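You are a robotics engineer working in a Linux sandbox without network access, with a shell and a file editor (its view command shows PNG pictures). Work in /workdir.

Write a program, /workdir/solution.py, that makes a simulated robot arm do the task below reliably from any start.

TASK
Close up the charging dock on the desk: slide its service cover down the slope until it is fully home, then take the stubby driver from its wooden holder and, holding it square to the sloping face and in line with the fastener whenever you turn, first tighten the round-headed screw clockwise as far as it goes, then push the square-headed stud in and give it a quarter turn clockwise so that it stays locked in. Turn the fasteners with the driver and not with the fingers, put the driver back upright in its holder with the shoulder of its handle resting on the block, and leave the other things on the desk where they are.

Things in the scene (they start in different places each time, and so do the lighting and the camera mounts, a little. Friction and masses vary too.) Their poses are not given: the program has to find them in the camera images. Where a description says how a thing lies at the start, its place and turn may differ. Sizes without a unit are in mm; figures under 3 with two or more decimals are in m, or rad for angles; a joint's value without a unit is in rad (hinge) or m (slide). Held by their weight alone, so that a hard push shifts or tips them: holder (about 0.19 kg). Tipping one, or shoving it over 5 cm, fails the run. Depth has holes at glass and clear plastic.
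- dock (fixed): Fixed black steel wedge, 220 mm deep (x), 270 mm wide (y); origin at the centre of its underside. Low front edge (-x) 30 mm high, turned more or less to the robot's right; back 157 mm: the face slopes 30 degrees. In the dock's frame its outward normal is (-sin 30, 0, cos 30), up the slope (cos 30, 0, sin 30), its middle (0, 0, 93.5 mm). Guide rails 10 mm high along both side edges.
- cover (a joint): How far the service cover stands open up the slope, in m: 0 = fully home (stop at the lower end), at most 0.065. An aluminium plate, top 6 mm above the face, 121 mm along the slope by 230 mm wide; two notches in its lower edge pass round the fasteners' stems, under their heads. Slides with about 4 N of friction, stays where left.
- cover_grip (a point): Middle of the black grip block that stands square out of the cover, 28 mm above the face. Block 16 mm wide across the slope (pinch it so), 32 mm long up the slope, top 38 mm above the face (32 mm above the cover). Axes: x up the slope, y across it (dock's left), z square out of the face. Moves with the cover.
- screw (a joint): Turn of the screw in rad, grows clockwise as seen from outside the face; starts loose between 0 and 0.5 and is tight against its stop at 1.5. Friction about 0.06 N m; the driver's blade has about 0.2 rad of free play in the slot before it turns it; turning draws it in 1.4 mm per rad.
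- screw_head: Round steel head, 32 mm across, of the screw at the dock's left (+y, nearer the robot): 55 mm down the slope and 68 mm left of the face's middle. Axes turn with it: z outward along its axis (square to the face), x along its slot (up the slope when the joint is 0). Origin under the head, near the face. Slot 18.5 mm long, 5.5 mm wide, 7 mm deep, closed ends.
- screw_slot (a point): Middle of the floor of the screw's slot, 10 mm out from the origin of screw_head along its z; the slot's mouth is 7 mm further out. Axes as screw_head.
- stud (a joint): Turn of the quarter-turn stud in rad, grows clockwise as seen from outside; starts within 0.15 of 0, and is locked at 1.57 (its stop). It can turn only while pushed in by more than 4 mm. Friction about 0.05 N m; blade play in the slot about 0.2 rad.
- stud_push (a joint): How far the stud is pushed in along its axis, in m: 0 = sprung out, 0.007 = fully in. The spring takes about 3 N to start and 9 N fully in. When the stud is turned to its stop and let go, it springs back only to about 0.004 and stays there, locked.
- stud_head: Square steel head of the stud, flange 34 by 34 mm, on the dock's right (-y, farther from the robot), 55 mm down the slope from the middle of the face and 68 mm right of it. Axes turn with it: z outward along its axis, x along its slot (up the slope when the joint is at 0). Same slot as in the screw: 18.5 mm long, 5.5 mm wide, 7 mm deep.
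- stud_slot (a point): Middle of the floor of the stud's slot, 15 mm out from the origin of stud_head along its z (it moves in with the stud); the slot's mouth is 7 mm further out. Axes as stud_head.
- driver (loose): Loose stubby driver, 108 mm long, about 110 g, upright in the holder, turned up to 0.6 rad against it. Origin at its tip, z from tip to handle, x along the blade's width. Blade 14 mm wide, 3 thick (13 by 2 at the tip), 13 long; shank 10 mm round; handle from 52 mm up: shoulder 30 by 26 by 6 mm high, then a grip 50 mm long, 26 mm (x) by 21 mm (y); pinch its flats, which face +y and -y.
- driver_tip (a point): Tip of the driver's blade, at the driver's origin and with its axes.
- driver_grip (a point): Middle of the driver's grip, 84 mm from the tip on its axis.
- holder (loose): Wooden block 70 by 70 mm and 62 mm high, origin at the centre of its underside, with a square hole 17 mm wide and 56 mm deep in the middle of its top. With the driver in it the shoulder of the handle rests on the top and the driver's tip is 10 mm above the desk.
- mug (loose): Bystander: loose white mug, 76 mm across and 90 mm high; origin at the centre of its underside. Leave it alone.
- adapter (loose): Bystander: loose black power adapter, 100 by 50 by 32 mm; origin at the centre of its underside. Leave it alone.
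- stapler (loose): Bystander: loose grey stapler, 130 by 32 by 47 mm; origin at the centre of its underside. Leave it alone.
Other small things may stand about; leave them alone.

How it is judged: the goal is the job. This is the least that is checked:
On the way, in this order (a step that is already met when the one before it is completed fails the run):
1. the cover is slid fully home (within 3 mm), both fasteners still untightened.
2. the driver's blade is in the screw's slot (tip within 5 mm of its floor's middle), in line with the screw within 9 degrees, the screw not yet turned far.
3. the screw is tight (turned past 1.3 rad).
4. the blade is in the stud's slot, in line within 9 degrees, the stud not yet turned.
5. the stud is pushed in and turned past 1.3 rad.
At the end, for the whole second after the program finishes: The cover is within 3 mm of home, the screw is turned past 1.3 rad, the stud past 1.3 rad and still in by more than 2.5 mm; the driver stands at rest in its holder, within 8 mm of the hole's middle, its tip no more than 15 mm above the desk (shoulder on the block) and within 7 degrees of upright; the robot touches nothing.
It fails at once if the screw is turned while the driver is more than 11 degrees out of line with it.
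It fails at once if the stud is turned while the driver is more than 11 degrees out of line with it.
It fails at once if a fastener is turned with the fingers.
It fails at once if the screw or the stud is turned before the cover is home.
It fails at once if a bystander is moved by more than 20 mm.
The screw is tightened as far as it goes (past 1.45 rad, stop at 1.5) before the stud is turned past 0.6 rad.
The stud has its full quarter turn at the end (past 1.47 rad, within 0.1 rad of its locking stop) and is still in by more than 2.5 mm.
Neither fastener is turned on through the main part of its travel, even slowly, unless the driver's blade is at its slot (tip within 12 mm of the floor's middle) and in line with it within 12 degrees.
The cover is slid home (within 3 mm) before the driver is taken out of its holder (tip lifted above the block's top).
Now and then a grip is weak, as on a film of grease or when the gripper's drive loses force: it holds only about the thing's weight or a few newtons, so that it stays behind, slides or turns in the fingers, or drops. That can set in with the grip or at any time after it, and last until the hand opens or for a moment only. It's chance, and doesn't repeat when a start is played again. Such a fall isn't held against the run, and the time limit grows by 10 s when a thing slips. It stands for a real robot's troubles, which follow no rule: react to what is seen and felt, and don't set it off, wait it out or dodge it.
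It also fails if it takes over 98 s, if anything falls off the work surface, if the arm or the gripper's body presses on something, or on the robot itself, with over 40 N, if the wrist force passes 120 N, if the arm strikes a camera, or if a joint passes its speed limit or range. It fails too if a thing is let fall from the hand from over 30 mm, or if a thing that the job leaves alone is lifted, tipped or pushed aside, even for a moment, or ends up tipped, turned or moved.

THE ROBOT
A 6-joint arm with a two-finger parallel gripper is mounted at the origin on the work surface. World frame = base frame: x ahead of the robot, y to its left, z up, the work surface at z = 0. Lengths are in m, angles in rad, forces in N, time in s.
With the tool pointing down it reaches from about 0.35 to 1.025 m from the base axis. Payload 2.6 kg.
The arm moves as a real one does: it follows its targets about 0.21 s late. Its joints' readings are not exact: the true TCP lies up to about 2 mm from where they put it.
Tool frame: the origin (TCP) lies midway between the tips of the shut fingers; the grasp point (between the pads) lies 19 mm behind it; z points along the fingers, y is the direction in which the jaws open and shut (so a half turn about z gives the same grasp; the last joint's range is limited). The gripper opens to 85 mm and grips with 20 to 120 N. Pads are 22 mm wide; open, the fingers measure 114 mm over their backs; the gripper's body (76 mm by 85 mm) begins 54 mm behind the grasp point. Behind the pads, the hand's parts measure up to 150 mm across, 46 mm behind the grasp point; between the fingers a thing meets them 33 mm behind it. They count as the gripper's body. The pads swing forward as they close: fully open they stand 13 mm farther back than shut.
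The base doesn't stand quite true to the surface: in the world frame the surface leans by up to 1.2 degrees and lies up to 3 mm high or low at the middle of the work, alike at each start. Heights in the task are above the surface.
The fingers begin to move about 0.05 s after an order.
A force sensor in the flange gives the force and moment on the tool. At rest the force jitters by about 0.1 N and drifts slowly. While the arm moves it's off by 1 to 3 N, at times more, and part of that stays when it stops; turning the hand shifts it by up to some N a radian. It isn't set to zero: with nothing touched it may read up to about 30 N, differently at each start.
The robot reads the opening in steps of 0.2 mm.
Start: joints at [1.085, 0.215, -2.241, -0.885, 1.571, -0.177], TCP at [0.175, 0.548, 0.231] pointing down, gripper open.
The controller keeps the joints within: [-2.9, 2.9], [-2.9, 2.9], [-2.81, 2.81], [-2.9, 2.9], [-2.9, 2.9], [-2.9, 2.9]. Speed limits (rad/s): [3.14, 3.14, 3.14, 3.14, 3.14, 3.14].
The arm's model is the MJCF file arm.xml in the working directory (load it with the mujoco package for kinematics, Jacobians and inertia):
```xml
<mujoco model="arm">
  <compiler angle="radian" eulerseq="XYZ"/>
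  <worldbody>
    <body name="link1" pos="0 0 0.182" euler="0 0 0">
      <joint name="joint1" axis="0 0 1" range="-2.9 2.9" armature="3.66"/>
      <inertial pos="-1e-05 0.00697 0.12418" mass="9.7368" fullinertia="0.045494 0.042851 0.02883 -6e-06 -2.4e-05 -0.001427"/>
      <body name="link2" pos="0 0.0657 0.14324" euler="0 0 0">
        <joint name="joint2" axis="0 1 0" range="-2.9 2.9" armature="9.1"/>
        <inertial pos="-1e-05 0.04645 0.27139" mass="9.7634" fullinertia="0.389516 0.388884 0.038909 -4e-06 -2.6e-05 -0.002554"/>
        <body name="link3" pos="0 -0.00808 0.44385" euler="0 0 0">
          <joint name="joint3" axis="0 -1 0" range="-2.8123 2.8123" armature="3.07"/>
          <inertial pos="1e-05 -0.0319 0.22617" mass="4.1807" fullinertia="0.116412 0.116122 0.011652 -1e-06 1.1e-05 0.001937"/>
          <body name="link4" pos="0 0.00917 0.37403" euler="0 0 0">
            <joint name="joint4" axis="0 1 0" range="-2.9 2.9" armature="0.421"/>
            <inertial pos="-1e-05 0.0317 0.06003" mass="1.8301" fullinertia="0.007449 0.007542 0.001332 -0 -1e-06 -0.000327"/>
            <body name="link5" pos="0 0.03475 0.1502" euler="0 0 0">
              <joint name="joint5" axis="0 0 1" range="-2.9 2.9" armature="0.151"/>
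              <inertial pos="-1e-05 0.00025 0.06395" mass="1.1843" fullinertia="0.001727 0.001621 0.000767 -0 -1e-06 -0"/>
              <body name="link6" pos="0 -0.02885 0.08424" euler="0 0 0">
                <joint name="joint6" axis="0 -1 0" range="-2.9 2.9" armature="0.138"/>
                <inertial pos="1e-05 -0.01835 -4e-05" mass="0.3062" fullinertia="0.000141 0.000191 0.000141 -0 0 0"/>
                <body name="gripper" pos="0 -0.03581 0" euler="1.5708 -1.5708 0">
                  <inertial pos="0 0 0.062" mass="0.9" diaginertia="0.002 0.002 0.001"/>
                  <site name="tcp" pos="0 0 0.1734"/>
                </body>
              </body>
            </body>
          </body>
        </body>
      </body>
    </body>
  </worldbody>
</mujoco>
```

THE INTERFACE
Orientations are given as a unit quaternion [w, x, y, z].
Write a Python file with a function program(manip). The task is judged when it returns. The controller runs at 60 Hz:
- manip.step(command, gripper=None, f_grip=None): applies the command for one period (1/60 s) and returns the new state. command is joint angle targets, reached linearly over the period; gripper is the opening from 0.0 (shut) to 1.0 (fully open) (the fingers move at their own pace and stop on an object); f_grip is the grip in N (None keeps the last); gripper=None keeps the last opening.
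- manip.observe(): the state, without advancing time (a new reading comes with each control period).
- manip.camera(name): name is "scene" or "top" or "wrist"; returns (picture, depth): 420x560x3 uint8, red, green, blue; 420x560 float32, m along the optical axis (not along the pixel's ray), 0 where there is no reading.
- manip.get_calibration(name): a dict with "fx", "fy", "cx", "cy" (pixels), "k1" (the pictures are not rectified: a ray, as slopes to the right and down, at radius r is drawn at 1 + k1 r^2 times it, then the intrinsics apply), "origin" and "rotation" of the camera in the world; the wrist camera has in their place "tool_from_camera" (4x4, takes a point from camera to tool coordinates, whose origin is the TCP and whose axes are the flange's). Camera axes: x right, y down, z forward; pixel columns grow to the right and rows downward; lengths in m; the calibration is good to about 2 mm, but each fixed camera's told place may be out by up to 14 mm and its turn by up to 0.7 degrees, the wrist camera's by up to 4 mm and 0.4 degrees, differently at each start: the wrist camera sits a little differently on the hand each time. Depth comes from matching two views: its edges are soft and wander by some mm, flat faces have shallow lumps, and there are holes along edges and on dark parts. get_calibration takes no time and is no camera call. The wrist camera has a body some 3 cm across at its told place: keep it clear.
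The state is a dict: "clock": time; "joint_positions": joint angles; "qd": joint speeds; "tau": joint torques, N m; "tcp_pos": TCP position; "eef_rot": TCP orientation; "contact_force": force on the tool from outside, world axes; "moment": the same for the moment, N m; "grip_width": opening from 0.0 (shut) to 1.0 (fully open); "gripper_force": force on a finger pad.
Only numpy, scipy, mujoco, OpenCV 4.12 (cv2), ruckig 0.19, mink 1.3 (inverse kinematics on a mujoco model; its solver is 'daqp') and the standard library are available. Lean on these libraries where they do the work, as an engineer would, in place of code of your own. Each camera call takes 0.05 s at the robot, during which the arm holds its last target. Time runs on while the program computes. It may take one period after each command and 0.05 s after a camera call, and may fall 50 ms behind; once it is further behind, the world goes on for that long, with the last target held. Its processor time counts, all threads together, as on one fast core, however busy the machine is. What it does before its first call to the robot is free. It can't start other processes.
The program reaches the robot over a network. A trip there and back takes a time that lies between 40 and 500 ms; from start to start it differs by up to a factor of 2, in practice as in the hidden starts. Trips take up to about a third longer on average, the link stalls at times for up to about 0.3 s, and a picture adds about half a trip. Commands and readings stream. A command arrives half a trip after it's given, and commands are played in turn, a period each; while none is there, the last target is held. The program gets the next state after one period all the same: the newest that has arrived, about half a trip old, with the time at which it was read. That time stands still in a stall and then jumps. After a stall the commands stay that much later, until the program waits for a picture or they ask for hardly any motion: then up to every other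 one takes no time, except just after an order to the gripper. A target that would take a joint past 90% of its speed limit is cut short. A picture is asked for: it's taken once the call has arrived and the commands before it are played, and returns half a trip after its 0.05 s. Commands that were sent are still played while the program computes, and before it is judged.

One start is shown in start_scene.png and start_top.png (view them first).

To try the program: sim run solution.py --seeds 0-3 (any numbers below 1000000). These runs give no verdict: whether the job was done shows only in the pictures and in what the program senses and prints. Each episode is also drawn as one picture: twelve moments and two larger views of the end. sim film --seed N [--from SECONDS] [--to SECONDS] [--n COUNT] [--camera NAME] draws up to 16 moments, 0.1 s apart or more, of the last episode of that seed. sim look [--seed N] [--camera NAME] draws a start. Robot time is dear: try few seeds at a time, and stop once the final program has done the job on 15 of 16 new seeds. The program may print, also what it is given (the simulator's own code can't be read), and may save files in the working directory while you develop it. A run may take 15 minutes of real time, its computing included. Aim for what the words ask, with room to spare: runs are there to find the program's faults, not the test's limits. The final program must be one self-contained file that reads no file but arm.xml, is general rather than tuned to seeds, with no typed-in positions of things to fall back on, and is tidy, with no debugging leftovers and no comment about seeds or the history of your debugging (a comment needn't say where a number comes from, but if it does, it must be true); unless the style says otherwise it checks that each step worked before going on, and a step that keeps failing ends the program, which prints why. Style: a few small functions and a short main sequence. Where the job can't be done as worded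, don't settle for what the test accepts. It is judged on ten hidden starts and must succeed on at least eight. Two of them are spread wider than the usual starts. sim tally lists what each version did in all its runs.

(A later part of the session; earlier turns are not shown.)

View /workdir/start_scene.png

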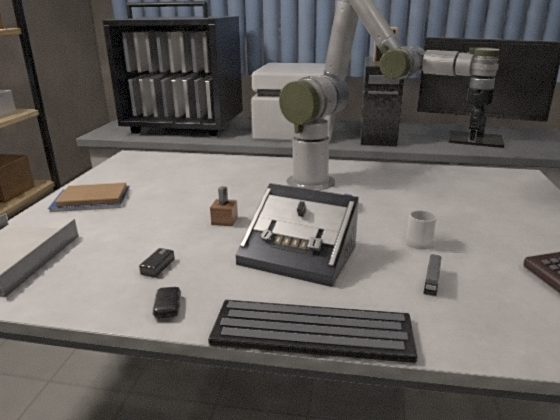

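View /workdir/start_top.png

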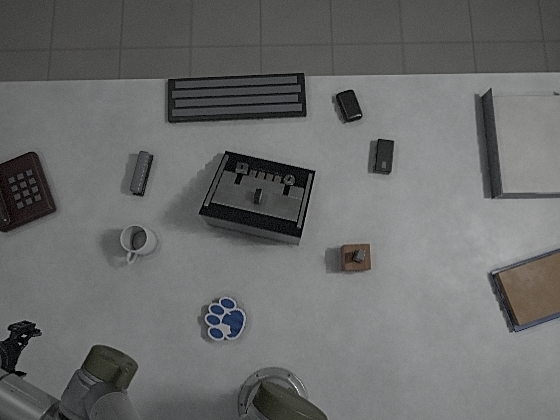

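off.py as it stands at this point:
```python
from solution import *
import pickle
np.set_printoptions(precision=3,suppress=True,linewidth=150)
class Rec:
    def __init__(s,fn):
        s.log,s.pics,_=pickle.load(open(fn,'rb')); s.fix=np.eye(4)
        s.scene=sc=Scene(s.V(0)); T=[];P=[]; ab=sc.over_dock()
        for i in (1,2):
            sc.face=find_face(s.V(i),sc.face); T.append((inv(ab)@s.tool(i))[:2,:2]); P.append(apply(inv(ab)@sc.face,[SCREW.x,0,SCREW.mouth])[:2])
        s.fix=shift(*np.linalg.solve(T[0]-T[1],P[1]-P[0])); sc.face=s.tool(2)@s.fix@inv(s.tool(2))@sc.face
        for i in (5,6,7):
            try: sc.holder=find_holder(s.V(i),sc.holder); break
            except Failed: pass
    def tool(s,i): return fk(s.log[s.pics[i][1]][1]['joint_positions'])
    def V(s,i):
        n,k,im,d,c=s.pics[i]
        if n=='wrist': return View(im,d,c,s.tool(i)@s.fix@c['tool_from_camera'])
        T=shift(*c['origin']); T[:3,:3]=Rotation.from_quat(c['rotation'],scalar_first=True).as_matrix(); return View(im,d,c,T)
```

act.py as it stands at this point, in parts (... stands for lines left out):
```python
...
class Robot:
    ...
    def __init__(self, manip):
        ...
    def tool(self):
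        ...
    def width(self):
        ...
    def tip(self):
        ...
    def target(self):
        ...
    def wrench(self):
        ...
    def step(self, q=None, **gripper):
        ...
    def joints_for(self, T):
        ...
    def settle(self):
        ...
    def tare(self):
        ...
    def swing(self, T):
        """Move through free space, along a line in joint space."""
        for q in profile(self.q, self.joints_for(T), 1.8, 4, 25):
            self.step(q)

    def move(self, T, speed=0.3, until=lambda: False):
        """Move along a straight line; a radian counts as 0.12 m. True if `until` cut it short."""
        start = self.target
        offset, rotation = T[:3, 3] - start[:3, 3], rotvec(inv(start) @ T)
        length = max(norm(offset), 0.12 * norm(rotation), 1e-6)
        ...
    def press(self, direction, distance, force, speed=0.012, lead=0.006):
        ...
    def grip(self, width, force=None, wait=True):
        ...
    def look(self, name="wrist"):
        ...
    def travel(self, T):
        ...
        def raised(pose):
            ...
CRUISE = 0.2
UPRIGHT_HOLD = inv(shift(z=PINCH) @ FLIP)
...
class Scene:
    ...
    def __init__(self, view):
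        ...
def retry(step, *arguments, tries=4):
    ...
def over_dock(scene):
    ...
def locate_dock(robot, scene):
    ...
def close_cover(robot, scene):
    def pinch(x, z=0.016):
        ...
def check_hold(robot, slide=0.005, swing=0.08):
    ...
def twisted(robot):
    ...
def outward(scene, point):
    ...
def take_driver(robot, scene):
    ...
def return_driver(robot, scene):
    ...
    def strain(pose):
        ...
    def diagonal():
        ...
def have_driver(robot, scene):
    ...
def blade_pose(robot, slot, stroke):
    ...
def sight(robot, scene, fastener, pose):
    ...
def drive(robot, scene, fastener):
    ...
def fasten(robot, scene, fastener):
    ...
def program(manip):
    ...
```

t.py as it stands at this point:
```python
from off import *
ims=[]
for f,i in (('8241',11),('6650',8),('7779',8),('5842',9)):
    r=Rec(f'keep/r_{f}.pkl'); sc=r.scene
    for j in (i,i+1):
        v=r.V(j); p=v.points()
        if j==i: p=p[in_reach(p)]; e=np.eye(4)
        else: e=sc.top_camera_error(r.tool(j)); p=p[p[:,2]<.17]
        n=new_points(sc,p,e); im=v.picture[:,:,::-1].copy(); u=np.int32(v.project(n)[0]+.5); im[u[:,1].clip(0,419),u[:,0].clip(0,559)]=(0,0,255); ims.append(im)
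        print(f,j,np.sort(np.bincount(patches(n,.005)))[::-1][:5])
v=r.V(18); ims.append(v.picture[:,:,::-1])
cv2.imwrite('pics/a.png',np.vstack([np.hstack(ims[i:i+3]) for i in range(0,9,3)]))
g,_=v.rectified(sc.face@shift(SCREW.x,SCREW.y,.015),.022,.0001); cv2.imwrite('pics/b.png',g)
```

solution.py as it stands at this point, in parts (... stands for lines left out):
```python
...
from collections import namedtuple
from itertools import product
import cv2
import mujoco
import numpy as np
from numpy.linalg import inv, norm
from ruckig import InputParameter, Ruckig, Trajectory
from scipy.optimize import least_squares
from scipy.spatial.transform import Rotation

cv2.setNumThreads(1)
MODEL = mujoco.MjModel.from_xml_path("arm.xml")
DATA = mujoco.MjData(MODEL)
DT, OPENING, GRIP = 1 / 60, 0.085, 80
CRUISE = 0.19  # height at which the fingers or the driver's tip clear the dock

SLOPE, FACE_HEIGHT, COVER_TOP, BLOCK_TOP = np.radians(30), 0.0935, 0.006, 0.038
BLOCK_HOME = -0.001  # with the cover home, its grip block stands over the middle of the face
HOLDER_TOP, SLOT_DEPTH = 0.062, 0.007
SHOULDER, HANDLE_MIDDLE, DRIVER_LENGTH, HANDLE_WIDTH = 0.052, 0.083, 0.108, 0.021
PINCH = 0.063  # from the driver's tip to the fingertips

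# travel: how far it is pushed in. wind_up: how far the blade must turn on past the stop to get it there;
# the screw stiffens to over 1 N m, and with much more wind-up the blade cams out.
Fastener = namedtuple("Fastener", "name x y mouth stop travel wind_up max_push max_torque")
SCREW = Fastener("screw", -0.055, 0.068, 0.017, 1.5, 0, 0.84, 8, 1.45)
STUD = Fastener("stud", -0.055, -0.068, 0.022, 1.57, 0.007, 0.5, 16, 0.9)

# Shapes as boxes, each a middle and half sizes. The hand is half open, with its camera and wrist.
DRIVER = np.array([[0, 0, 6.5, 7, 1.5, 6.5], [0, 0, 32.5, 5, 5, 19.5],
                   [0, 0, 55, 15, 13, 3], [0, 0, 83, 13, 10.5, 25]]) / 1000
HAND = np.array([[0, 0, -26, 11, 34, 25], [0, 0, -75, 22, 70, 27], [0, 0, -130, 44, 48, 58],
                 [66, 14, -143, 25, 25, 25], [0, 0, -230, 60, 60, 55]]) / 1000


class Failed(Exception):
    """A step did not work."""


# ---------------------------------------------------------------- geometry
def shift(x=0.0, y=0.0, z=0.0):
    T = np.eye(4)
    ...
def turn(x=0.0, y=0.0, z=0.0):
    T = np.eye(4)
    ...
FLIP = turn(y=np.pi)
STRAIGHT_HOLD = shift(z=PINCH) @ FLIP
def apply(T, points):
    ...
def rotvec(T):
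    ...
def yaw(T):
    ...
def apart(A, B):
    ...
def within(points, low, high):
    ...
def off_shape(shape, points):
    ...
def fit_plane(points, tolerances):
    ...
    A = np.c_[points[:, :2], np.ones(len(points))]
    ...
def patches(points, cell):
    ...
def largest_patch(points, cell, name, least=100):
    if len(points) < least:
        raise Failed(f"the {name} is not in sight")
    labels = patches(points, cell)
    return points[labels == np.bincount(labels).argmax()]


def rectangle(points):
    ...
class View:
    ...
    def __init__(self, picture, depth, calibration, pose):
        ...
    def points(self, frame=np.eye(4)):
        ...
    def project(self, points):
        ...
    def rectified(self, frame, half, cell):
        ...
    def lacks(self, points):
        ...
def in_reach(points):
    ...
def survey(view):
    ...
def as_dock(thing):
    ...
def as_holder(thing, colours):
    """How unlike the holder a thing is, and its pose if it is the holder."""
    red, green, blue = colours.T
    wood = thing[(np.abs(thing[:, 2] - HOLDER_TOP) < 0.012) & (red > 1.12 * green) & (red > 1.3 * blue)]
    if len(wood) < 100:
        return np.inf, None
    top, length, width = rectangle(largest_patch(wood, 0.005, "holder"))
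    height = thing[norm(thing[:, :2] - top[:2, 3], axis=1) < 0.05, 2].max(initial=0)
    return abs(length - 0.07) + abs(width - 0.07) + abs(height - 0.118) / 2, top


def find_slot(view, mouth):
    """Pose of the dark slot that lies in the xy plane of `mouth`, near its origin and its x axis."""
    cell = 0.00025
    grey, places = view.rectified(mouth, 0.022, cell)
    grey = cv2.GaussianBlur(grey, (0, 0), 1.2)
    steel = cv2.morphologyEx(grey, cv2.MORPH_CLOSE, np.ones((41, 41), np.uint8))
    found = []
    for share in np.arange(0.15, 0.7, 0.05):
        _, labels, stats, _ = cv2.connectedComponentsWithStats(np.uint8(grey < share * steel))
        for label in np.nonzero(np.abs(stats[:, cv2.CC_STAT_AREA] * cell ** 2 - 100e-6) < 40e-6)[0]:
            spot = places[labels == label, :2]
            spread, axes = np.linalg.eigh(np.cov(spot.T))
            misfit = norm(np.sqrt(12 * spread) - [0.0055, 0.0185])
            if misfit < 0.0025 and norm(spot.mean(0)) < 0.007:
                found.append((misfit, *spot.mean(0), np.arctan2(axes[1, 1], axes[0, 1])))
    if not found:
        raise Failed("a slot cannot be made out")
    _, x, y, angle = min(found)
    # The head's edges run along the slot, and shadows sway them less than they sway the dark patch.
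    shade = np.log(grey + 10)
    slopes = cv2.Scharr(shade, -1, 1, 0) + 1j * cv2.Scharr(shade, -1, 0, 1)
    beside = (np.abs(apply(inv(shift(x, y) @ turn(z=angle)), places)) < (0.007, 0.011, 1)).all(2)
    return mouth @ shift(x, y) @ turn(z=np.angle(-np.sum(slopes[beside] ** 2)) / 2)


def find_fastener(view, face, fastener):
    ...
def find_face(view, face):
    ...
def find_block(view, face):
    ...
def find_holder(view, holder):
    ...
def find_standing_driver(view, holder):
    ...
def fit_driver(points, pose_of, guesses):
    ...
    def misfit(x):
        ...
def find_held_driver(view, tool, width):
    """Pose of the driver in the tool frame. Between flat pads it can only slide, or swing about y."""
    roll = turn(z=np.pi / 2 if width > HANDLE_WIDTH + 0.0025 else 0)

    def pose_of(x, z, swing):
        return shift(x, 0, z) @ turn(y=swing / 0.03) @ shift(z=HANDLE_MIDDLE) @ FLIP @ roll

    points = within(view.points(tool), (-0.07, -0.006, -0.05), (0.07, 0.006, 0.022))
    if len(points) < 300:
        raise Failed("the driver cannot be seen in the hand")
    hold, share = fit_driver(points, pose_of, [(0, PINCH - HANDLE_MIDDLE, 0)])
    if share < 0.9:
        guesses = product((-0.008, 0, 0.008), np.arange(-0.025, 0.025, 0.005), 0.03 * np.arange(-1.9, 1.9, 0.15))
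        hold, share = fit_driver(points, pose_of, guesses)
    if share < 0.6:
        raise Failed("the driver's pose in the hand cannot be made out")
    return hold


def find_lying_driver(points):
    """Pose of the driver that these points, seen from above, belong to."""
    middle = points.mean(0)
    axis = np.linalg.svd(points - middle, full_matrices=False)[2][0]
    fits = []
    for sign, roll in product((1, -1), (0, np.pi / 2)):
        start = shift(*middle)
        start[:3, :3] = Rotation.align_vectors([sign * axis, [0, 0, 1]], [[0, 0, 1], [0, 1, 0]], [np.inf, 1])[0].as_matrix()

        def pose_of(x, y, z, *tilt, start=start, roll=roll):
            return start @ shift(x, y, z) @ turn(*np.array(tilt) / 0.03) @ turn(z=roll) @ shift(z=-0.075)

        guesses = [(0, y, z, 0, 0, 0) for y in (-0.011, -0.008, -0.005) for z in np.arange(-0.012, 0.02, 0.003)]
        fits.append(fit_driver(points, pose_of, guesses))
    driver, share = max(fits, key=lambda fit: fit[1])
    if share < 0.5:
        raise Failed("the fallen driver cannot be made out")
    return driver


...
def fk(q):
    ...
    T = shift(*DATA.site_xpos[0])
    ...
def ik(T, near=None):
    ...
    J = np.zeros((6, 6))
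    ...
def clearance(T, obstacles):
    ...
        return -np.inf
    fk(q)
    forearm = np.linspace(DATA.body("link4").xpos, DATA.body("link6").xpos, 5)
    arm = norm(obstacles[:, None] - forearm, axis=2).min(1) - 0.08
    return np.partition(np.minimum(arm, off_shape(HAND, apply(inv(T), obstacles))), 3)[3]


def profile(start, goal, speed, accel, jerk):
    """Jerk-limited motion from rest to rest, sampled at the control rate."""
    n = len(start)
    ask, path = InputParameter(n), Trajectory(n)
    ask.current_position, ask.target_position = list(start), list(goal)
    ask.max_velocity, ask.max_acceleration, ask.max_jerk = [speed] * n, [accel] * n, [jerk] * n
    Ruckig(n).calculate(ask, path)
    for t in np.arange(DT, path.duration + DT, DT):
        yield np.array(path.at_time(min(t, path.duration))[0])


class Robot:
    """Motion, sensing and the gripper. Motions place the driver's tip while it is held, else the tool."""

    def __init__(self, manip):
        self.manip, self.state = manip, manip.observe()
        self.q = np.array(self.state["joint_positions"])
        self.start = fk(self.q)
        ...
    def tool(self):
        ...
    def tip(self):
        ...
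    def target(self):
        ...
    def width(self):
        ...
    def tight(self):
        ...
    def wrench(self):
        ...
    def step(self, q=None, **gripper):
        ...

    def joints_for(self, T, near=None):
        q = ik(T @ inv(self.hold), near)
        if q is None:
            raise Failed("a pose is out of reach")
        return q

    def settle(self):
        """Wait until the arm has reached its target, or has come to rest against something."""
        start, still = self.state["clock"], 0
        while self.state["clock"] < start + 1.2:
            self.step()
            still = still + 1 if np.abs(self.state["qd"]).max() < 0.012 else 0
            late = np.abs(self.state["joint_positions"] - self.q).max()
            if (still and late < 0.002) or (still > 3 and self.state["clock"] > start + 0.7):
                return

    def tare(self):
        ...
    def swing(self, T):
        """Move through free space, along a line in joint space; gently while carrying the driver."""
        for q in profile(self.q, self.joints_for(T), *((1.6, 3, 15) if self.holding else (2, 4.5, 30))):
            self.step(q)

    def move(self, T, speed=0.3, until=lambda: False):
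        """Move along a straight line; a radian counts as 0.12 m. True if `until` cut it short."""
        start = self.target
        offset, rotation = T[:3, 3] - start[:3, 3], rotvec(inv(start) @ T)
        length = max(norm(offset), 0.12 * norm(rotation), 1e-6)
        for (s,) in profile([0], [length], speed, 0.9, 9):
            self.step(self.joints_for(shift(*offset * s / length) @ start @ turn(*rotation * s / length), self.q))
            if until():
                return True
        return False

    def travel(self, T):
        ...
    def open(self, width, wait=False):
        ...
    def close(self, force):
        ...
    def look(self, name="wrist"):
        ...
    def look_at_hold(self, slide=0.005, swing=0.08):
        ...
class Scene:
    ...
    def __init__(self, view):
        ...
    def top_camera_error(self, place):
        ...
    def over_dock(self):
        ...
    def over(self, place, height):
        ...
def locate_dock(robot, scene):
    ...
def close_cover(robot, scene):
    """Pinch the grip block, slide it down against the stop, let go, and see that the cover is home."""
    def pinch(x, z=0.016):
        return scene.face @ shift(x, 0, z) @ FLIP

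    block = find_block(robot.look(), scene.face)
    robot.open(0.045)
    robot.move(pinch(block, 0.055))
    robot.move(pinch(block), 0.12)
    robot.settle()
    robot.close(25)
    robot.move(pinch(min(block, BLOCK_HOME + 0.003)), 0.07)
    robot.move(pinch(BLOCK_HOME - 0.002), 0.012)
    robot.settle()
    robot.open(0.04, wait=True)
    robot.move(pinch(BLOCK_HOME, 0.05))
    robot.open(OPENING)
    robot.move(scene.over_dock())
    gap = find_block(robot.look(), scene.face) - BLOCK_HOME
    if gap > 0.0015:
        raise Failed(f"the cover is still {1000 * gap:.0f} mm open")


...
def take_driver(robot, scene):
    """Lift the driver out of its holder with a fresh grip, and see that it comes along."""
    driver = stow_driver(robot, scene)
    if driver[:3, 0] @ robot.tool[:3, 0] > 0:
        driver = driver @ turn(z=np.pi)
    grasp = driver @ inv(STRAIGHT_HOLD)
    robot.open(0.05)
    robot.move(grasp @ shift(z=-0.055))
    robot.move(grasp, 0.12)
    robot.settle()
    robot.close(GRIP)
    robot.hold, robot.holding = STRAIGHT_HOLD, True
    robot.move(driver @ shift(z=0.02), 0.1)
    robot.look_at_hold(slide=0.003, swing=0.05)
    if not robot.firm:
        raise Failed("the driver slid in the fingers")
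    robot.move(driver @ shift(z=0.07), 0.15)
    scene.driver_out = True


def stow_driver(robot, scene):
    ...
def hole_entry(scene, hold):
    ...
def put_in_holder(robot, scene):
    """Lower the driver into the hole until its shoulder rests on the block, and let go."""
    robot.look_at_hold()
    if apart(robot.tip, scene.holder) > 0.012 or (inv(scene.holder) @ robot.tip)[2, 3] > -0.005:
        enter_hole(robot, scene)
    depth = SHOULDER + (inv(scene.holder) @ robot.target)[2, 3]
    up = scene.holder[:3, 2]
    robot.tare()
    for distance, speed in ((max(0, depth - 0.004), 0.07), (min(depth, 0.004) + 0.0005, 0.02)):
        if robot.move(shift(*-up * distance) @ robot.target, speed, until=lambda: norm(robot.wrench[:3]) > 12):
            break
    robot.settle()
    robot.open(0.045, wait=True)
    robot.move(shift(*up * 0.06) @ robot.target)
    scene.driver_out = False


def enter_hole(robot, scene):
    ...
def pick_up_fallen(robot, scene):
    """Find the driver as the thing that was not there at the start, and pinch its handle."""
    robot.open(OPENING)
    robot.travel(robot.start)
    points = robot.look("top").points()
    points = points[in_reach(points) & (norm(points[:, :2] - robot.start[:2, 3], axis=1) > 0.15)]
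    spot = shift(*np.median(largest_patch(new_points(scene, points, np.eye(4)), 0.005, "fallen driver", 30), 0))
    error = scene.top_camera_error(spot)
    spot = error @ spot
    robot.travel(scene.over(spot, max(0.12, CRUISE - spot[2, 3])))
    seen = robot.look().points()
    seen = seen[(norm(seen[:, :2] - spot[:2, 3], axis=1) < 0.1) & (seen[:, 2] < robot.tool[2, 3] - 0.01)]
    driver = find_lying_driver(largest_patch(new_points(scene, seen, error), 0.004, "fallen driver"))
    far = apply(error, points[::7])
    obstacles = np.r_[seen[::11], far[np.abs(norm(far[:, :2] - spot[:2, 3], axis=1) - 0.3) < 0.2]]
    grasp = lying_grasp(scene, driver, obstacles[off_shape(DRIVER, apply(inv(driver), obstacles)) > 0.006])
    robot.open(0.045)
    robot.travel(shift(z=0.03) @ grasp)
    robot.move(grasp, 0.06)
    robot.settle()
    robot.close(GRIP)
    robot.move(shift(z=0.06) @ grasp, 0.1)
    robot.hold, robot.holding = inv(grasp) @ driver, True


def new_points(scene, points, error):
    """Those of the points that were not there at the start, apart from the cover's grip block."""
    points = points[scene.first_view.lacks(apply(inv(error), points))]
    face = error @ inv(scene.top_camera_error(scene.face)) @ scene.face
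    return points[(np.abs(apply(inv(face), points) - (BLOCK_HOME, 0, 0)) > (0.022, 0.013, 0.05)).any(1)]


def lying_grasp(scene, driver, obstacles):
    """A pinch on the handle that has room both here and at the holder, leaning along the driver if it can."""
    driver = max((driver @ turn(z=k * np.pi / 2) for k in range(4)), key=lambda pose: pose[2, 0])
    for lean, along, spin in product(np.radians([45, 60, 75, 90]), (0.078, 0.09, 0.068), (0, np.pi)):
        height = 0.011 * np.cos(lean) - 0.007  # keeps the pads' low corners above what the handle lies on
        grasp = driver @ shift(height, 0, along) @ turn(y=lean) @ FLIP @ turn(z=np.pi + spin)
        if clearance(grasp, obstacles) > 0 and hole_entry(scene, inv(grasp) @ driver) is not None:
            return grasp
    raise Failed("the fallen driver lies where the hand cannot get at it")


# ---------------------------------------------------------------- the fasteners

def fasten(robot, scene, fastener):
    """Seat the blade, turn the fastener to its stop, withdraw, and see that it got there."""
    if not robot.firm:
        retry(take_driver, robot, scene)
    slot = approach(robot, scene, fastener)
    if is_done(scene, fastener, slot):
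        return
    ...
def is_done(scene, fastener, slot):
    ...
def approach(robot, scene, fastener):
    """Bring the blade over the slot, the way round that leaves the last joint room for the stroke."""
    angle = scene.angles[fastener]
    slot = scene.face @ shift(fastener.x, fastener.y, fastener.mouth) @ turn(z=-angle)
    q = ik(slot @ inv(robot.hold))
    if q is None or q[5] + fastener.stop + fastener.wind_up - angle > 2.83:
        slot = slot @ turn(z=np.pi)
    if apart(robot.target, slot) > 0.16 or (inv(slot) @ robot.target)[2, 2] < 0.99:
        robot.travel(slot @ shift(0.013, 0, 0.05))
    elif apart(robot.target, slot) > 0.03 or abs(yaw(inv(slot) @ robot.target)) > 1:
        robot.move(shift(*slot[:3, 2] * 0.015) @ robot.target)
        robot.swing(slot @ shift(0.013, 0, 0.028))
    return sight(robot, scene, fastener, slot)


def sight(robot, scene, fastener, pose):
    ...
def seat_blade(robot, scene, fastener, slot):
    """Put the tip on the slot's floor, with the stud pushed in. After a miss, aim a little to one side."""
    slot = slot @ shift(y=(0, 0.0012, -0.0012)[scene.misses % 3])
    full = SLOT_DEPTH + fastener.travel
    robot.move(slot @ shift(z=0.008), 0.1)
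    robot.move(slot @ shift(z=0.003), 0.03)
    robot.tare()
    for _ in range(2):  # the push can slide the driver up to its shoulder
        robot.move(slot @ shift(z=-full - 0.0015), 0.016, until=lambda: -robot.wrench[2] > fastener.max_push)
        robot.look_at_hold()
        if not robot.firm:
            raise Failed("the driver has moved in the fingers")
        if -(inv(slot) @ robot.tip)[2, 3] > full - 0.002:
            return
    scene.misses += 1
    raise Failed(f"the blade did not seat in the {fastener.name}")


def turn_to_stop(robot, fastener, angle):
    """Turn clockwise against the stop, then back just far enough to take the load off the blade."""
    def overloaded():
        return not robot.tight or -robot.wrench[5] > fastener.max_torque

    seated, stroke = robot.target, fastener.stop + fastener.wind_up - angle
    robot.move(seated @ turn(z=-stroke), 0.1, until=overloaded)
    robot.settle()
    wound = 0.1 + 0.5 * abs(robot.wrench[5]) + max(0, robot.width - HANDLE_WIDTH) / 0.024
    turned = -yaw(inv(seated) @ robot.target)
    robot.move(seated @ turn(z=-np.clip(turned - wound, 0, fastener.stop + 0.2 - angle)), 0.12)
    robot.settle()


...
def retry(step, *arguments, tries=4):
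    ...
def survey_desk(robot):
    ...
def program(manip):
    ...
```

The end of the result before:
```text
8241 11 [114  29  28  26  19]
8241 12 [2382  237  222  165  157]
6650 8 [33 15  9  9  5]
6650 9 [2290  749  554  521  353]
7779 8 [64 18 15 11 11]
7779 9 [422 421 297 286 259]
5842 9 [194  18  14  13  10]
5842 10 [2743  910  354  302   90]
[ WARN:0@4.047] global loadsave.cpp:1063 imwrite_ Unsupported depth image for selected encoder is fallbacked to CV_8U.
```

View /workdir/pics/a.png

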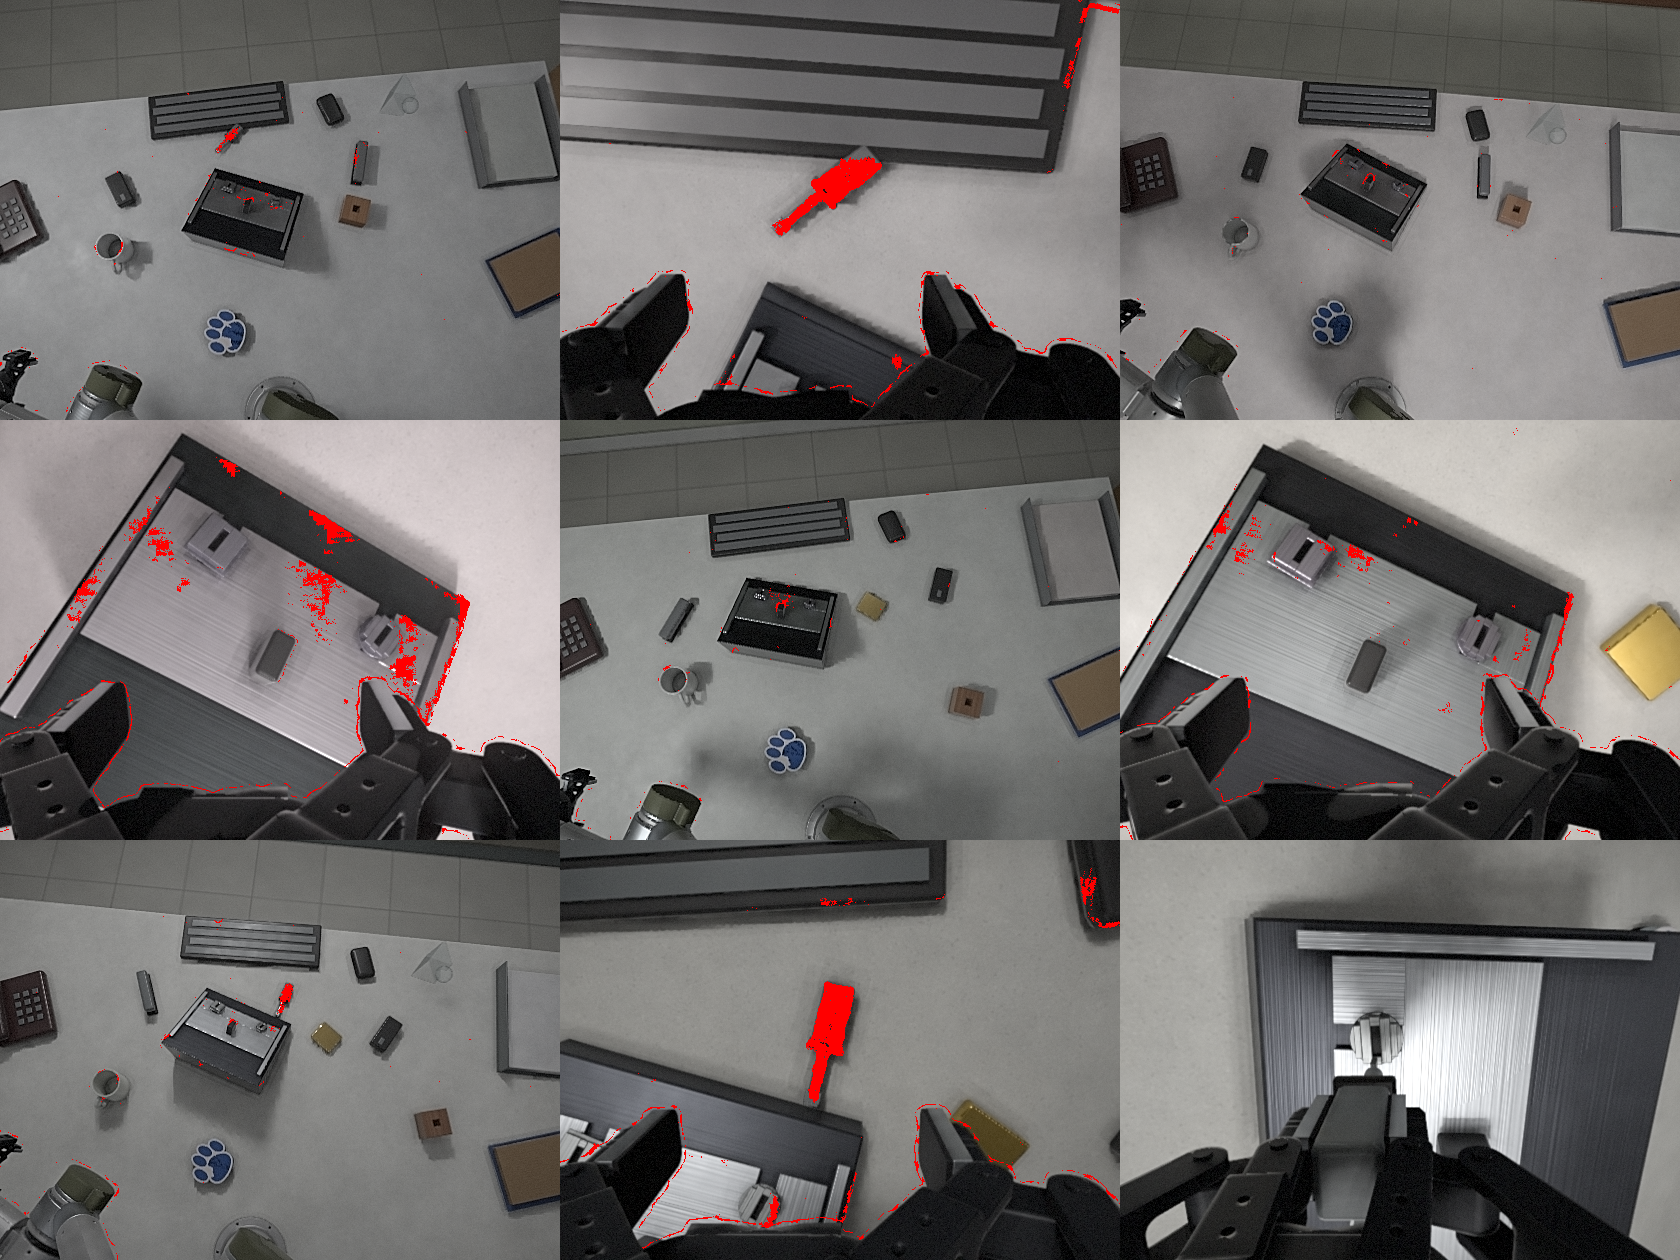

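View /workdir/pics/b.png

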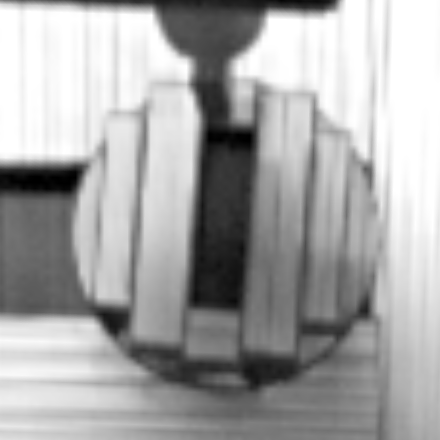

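```bash
cd /workdir; python - <<'E'
s=open('solution.py').read()
def rep(a,b):
    global s
    assert s.count(a)==1,(a,s.count(a))
    s=s.replace(a,b)
rep("CRUISE = 0.19  # height at which the fingers or the driver's tip clear the dock",
"CRUISE = 0.19  # height at which the fingers or the driver's tip clear the dock\nCARRY_SPEED = 0.28  # slow enough that a driver that slips out stays on the desk")
rep("""HAND = np.array([[0, 0, -26, 11, 34, 25], [0, 0, -75, 22, 70, 27], [0, 0, -130, 44, 48, 58],
                 [66, 14, -143, 25, 25, 25], [0, 0, -230, 60, 60, 55]]) / 1000
""","""HAND = np.array([[0, 0, -11, 11, 26, 10], [0, 0, -36, 14, 35, 15], [0, 0, -75, 22, 70, 27],
                 [0, 0, -130, 44, 48, 58], [66, 14, -143, 25, 25, 25], [0, 0, -230, 60, 60, 55]]) / 1000
CLOSED_DOCK = np.array([[0, 0, -5, 130, 138, 15], [0, 0, 19, 18, 10, 19],
                        [-55, 68, 8, 16, 16, 9], [-55, -68, 11, 19, 19, 11]]) / 1000
""")
rep("""        _, labels, stats, _ = cv2.connectedComponentsWithStats(np.uint8(grey < share * steel))
""","""        dark = cv2.morphologyEx(np.uint8(grey < share * steel), cv2.MORPH_OPEN, disc)
        _, labels, stats, _ = cv2.connectedComponentsWithStats(dark)
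""")
rep("""    found = []
    for share""","""    disc, found = cv2.getStructuringElement(cv2.MORPH_ELLIPSE, (13, 13)), []
    for share""")
s=s.replace("shift(0.013, 0,","shift(HOVER_BACK, 0,")
rep("PINCH = 0.063  # from the driver's tip to the fingertips","PINCH = 0.063  # from the driver's tip to the fingertips\nHOVER_BACK = 0.017  # this far behind a slot, the blade does not hide it from the camera")
rep("width > HANDLE_WIDTH + 0.0025 else 0","width > HANDLE_WIDTH + 0.001 else 0")
rep("if share < 0.5:\n","if share < 0.7:\n")
rep("""        \"\"\"Move through free space, along a line in joint space; gently while carrying the driver.\"\"\"
        for q in profile(self.q, self.joints_for(T), *((1.6, 3, 15) if self.holding else (2, 4.5, 30))):
            self.step(q)
""","""        \"\"\"Move through free space, along a line in joint space.\"\"\"
        start, change = self.q, self.joints_for(T) - self.q
        length, speed = max(np.abs(change).max(), 1e-6), 2.1
        if self.holding:
            path = [fk(q)[:3, 3] for q in np.linspace(start, start + change, 9)]
            speed = min(speed, CARRY_SPEED * length / (norm(np.diff(path, axis=0), axis=1).sum() + 1e-6))
        for share in profile(length, speed, 2.4 * speed):
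            self.step(start + share * change)
""")
rep("""        for (s,) in profile([0], [length], speed, 0.9, 9):
            self.step(self.joints_for(shift(*offset * s / length) @ start @ turn(*rotation * s / length), self.q))
""","""        for share in profile(length, speed, 1.0):
            self.step(self.joints_for(shift(*offset * share) @ start @ turn(*rotation * share), self.q))
""")
a=s.index("def profile");b=s.index("class Robot")
s=s[:a]+'''def profile(length, speed, acceleration):
    """The share of the way covered in each control period, from rest to rest with limited jerk."""
    ask, path = InputParameter(1), Trajectory(1)
    ask.target_position, ask.max_velocity = [length], [speed]
    ask.max_acceleration, ask.max_jerk = [acceleration], [8 * acceleration]
    Ruckig(1).calculate(ask, path)
    return [path.at_time(min(t, path.duration))[0][0] / length for t in np.arange(DT, path.duration + DT, DT)]


'''+s[b:]
rep("""    def settle(self):
        \"\"\"Wait until the arm has reached its target, or has come to rest against something.\"\"\"""","""    def settle(self, tolerance=0.002):
        \"\"\"Wait until the arm has reached its target, or has come to rest against something.\"\"\"""")
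rep("""np.abs(self.state["qd"]).max() < 0.012 else 0""","""np.abs(self.state["qd"]).max() < 6 * tolerance else 0""")
rep("late < 0.002","late < tolerance")
rep("""until=overloaded)
    robot.settle()""","""until=overloaded)
    robot.settle(0.015)""")
rep("""0.2 - angle)), 0.12)
    robot.settle()""","""0.2 - angle)), 0.12)
    robot.settle(0.04)""")
rep("""    robot.move(pinch(block), 0.12)
    robot.settle()""","""    robot.move(pinch(block), 0.12)
    robot.settle(0.005)""")
rep("""    robot.move(grasp, 0.12)
    robot.settle()""","""    robot.move(grasp, 0.12)
    robot.settle(0.003)""")
rep("""    robot.tare()
    for distance""","""    robot.tare()
    for distance""")
a=s.index("def new_points");b=s.index("# ---------------------------------------------------------------- the fasteners")
s=s[:a]+'''def new_points(scene, points, error):
    """Those of the points that were not there at the start; `error` is how far the first view is out for them."""
    points = points[scene.first_view.lacks(apply(inv(error), points))]
    face = error @ inv(scene.top_camera_error(scene.face)) @ scene.face
    return points[off_shape(CLOSED_DOCK, apply(inv(face), points)) > 0.003]


def lying_grasp(scene, driver, obstacles):
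    """A pinch on the handle that has room both here and at the holder, leaning along the driver if it can."""
    driver = max((driver @ turn(z=k * np.pi / 2) for k in range(4)), key=lambda pose: pose[2, 0])
    options = []
    for lean, along, spin in product(np.radians([45, 60, 75, 90]), (0.078, 0.068, 0.095), (0, np.pi)):
        height = 0.011 * np.cos(lean) - 0.006  # keeps the pads' low corners above what the handle lies on
        grasp = driver @ shift(height, 0, along) @ turn(y=lean) @ FLIP @ turn(z=spin)
        options.append((min(clearance(grasp, obstacles), 0.001), grasp))
    for room, grasp in sorted(options, key=lambda option: -option[0]):
        if room > -0.004 and hole_entry(scene, inv(grasp) @ driver) is not None:
            return grasp
    raise Failed("the fallen driver lies where the hand cannot get at it")


'''+s[b:]
rep("""    robot.open(0.045)
    robot.travel(shift(z=0.03) @ grasp)
    robot.move(grasp, 0.06)
    robot.settle()
""","""    robot.open(0.038)
    robot.travel(shift(z=0.03) @ grasp)
    robot.tare()
    robot.move(grasp, 0.05, until=lambda: norm(robot.wrench[:3]) > 10)
    robot.settle(0.003)
""")
rep("""    robot.move(shift(z=0.06) @ grasp, 0.1)
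    robot.hold, robot.holding = inv(grasp) @ driver, True
""","""    robot.hold, robot.holding = inv(grasp) @ driver, True
    robot.move(shift(z=0.04) @ robot.target, 0.1)
""")
rep('"fallen driver", 30), 0))','"fallen driver", 60), 0))')
rep("""    labels = patches(points, cell)
    return points[labels == np.bincount(labels).argmax()]""","XX") if 0 else None
rep("""    if len(points) < least:
        raise Failed(f"the {name} is not in sight")
    labels = patches(points, cell)
    return points[labels == np.bincount(labels).argmax()]
""","""    if len(points):
        labels = patches(points, cell)
        points = points[labels == np.bincount(labels).argmax()]
    if len(points) < least:
        raise Failed(f"the {name} is not in sight")
    return points
""")
rep('rectangle(largest_patch(wood, 0.005, "holder"))','rectangle(largest_patch(wood, 0.005, "holder", 1))')
open('solution.py','w').write(s)
E
cat > t.py <<'E'
from off import *
import time,solution
for f,i in (('8241',11),('6650',8),('7779',8),('5842',9)):
    r=Rec(f'keep/r_{f}.pkl'); scene=r.scene
    try:
        points=r.V(i).points(); points=points[in_reach(points)]
        n=new_points(scene,points,np.eye(4)); print(f,np.sort(np.bincount(patches(n,.005)))[::-1][:5])
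        spot = shift(*np.median(largest_patch(n, 0.005, "fallen driver", 60), 0))
        error = scene.top_camera_error(spot); spot = error @ spot
        seen = r.V(i+1).points()
        seen = seen[(norm(seen[:, :2] - spot[:2, 3], axis=1) < 0.1) & (seen[:, 2] < r.tool(i+1)[2, 3] - 0.01)]
        t=time.time()
        driver = find_lying_driver(largest_patch(new_points(scene, seen, error), 0.004, "fallen driver"))
        far = apply(error, points[::7])
        obstacles = np.r_[seen[::11], far[np.abs(norm(far[:, :2] - spot[:2, 3], axis=1) - 0.3) < 0.2]]
        ob=obstacles[off_shape(DRIVER, apply(inv(driver), obstacles)) > 0.006]
        d=max((driver @ turn(z=k * np.pi / 2) for k in range(4)), key=lambda pose: pose[2, 0])
        print(time.time()-t,len(ob))
        for lean in np.radians([45,60,75,90]):
            G=[d @ shift(0.011 * np.cos(lean) - 0.006, 0, al) @ turn(y=lean) @ FLIP @ turn(z=sp) for al in (.078,.068,.095) for sp in (0,np.pi)]
            print(np.array([clearance(g,ob)*1e3 for g in G]),[hole_entry(scene,inv(g)@d) is not None for g in G[:2]])
        t=time.time();g=lying_grasp(scene,driver,ob); print(g,time.time()-t)
    except Failed as e: print(e)
print(find_fastener(r.V(18),scene.face,SCREW)[1])
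E
python t.py
```

```text
8241 [114  28  28  19  19]
0.5592212677001953 11209
[-3.873 -3.873 -3.611 -3.611 -4.884 -4.884] [True, True]
[-5.216 -5.216 -3.883 -3.883 -5.335 -5.335] [True, True]
[-5.932 -5.932 -2.868 -2.868 -5.48  -5.48 ] [True, True]
[-6.498 -6.498 -1.349 -1.349 -5.42  -5.42 ] [False, False]
[[ 0.652 -0.733 -0.196  0.797]
 [-0.7   -0.68   0.217  0.065]
 [-0.292 -0.004 -0.956  0.002]
 [ 0.     0.     0.     1.   ]] 0.6858119964599609
6650 [33 15  9  5  4]
the fallen driver is not in sight
7779 [39 18 10  7  6]
the fallen driver is not in sight
5842 [194  19  10   9   9]
0.3124654293060303 12845
[4.097  -inf 2.763  -inf 4.431  -inf] [True, True]
[6.005  -inf 5.773  -inf 5.392  -inf] [True, True]
[-13.797    -inf -14.912    -inf  -8.661    -inf] [True, True]
[-18.822    -inf -19.633    -inf -17.013    -inf] [False, False]
[[ 0.651 -0.257 -0.714  0.731]
 [-0.186 -0.966  0.178 -0.023]
 [-0.736  0.017 -0.677  0.012]
 [ 0.     0.     0.     1.   ]] 0.4833860397338867
1.4897321462631226
```

```bash
cd /workdir; sed -i 's/np.radians(\[45, 60, 75, 90\])/np.radians([45, 60, 75])/' solution.py; cat solution.py trace.py drop.py harness.py > dev.py; sim run dev.py --seeds 2,4,5,8 | cut -c1-170
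```

```text
seed 2: ran (50.88 s, 2.68 s of it while the program computed)
  peaks (forces smoothed over 0.04 s; joint_speed as a share of its limit): {'wrist_N': 50.37, 'joint_speed': 0.66}
  printed:
    [5.2] fix [ 2.497  -0.8211  0.    ] yaw 156.7555 rough err [-9.2807 -2.3238 -8.1332]
    [5.5] block 0.0579
    [12.1] block -0.0012
    [14.7] stowed [ -1.1723  -0.0851 -52.26  ] holder [ 0.5247 -0.2655  0.0637]
    [22.7] screw [-55.0468  67.8945  16.4634] 0.2382
    [25.4]  seated [-0.6358 -0.0499 -6.2948] [-0.9484  0.0704 -7.439 ] tilt 0.2704
    [29.7]  unwound [ -1.2119   1.2512 -19.5274  -1.5363   0.16     0.0223] peakMz 1.3135
    [31.6] screw [-55.1097  67.6216  14.978 ] 1.5096
    [33.1] DROP at [0.616  0.043  0.1116]
    [34.4] fasten: the driver has slipped out of the hand; trying again
    [39.2] lying 2348 [0.697  0.0396 0.0111] [ 0.8947 -0.4453 -0.0351] [ 0.0247 -0.0291  0.9993]
    [39.2] grasp [0.7668 0.0048 0.0101] [-0.6501  0.3354 -0.6818] [ 0.6152 -0.2943 -0.7314]
    [45.3] take_driver: the driver's pose in the hand cannot be made out; trying again
    [45.8] take_driver: the driver's pose in the hand cannot be made out; trying again
    [46.1] take_driver: the driver's pose in the hand cannot be made out; trying again
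    [46.4] fasten: the driver's pose in the hand cannot be made out; trying again
    [46.8] take_driver: the driver's pose in the hand cannot be made out; trying again
    [47.1] take_driver: the driver's pose in the hand cannot be made out; trying again
    [47.4] take_driver: the driver's pose in the hand cannot be made out; trying again
    [47.8] fasten: the driver's pose in the hand cannot be made out; trying again
    [48.1] take_driver: the driver's pose in the hand cannot be made out; trying again
    [48.5] take_driver: the driver's pose in the hand cannot be made out; trying again
    [48.9] take_driver: the driver's pose in the hand cannot be made out; trying again
    [49.2] Giving up: the driver's pose in the hand cannot be made out
    data/r_8241.pkl
    weak []
seed 4: stopped at 98.01 s: out of time (98.01 s, 2.68 s of it while the program computed)
  peaks (forces smoothed over 0.04 s; joint_speed as a share of its limit): {'wrist_N': 34.56, 'joint_speed': 0.67}
  printed:
    [5.7] fix [-0.7624  0.2742  0.    ] yaw 156.6334 rough err [11.1992  2.3729  6.6031]
    [6.1] block 0.0462
    [12.4] block -0.0013
    [15.2] stowed [  0.3761  -0.6923 -52.2455] holder [ 0.5875 -0.3544  0.0616]
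    [21.1] DROP at [ 0.6373 -0.2196  0.2004]
    [23.7] fasten: the driver has slipped out of the hand; trying again
    [28.7] lying 2039 [ 0.8626 -0.0971  0.0085] [-0.8124 -0.5829 -0.0137] [-0.0266  0.0136  0.9996]
    [28.7] grasp [ 0.7854 -0.1525  0.0067] [ 0.4292  0.2797 -0.8588] [-0.6903 -0.5117 -0.5116]
    [35.5] held [44.5867  0.     82.3221] 29.9475 18.8951
    [40.4] held [43.6844  0.     82.8396] 29.3954 18.8951
    [42.2] held [44.9177  0.     82.1838] 30.2626 18.8951
    [47.5] take_driver: the driver is not seated in its holder; trying again
    [52.6] take_driver: the fallen driver cannot be made out; trying again
    [57.7] take_driver: the fallen driver cannot be made out; trying again
    [62.7] fasten: the fallen driver cannot be made out; trying again
    [67.7] take_driver: the fallen driver cannot be made out; trying again
    [72.7] take_driver: the fallen driver cannot be made out; trying again
    [77.7] take_driver: the fallen driver cannot be made out; trying again
    [82.7] fasten: the fallen driver cannot be made out; trying again
    [87.6] take_driver: the fallen driver cannot be made out; trying again
    [92.6] take_driver: the fallen driver cannot be made out; trying again
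    [97.5] take_driver: the fallen driver cannot be made out; trying again
    data/r_6650.pkl
    weak []
seed 5: ran (89.58 s, 1.43 s of it while the program computed)
  peaks (forces smoothed over 0.04 s; joint_speed as a share of its limit): {'wrist_N': 23.42, 'joint_speed': 0.74}
  printed:
    [5.3] fix [-3.6883 -1.0148  0.    ] yaw 162.8513 rough err [5.2022 2.0301 3.8719]
    [5.6] block 0.0546
    [11.9] block -0.0014
    [14.7] stowed [  0.5422  -0.4705 -52.6564] holder [ 0.306  -0.3731  0.0688]
    [20.6] DROP at [ 0.4605 -0.2991  0.1885]
    [23.7] fasten: the driver has slipped out of the hand; trying again
    [28.5] lying 2750 [ 0.7302 -0.3569  0.0176] [-0.6417  0.765  -0.0553] [-0.7667 -0.6418  0.0192]
    [28.5] grasp [ 0.6801 -0.2973  0.0128] [ 0.3389 -0.4298 -0.8369] [ 0.5453 -0.6351  0.547 ]
    [34.3] held [66.115   0.     38.8163] 59.9222 23.7443
    [40.2] held [66.5145  0.     38.8808] 59.9813 23.7443
    [41.9] held [66.0474  0.     38.6404] 59.9608 23.7443
    [47.6] stowed [  0.7713  -0.8507 -52.5916] holder [ 0.3053 -0.3731  0.0688]
    [57.1] screw [-55.2057  67.9721  16.7363] 0.1213
    [59.4]  seated [-0.3255  0.389  -7.2985] [-0.5098  0.1236 -3.5137] tilt 0.1098
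    [63.8]  unwound [ -1.9347 -17.5622  -7.6153   1.7627  -0.7469   0.3108] peakMz 1.1837
    [65.5] screw [-55.4054  67.342   15.2299] 1.5010
    [68.2] stud [-54.9027 -68.227   22.3475] 0.1128
    [71.0]  seated [ -0.5055   0.5929 -14.5943] [ 0.5898  0.5673 -8.3908] tilt 0.1423
    [74.8]  unwound [ -2.9137 -19.4053  -9.6175   2.0121  -0.9764   0.3405] peakMz 0.2932
    [76.8] stud [-54.5597 -69.0112  18.2152] 1.5859
    [88.0] stowed [ -1.1099  -0.3907 -52.6553] holder [ 0.3054 -0.3734  0.0694]
    [88.0] Done: screw at 1.50 rad, stud at 1.59 rad, driver stowed.
    data/r_7779.pkl
    weak []
seed 8: ran (49.06 s, 2.98 s of it while the program computed)
  peaks (forces smoothed over 0.04 s; joint_speed as a share of its limit): {'wrist_N': 45.57, 'joint_speed': 0.66}
  printed:
    [5.2] fix [0.7994 1.1535 0.    ] yaw 178.6637 rough err [-0.8084  9.5031  0.5719]
    [5.5] block 0.0391
    [11.8] block -0.0010
    [14.4] stowed [ -0.0047   0.3223 -52.1844] holder [ 0.4413 -0.4616  0.0685]
    [21.0] DROP at [ 0.6196 -0.1489  0.1987]
    [23.7] fasten: the driver has slipped out of the hand; trying again
    [28.6] lying 1267 [ 0.8841 -0.04    0.0137] [-0.9421  0.3306 -0.0572] [-0.0467  0.0394  0.9981]
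    [28.6] take_driver: the fallen driver lies where the hand cannot get at it; trying again
    [33.1] lying 1282 [ 0.882  -0.0382  0.0129] [-0.9453  0.3225 -0.0493] [-0.0409  0.0326  0.9986]
    [33.1] take_driver: the fallen driver lies where the hand cannot get at it; trying again
    [37.8] lying 1292 [0.7303 0.0139 0.0046] [ 0.9422 -0.3308  0.0542] [-0.0456  0.0337  0.9984]
    [37.8] grasp [ 0.7943 -0.0085  0.0101] [-0.634   0.21   -0.7443] [ 0.6984 -0.2577 -0.6676]
    [43.9] take_driver: the driver's pose in the hand cannot be made out; trying again
    [44.3] fasten: the driver's pose in the hand cannot be made out; trying again
    [44.7] take_driver: the driver's pose in the hand cannot be made out; trying again
    [45.1] take_driver: the driver's pose in the hand cannot be made out; trying again
    [45.4] take_driver: the driver's pose in the hand cannot be made out; trying again
    [45.8] fasten: the driver's pose in the hand cannot be made out; trying again
    [46.2] take_driver: the driver's pose in the hand cannot be made out; trying again
    [46.5] take_driver: the driver's pose in the hand cannot be made out; trying again
    [46.9] take_driver: the driver's pose in the hand cannot be made out; trying again
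    [47.3] Giving up: the driver's pose in the hand cannot be made out
    data/r_9976.pkl
    weak []
seed 2 drawn, picture: /workdir/pics/film_30_2.png
seed 4 drawn, picture: /workdir/pics/film_30_4.png
seed 5 drawn, picture: /workdir/pics/film_30_5.png
seed 8 drawn, picture: /workdir/pics/film_30_8.png
4 run
```

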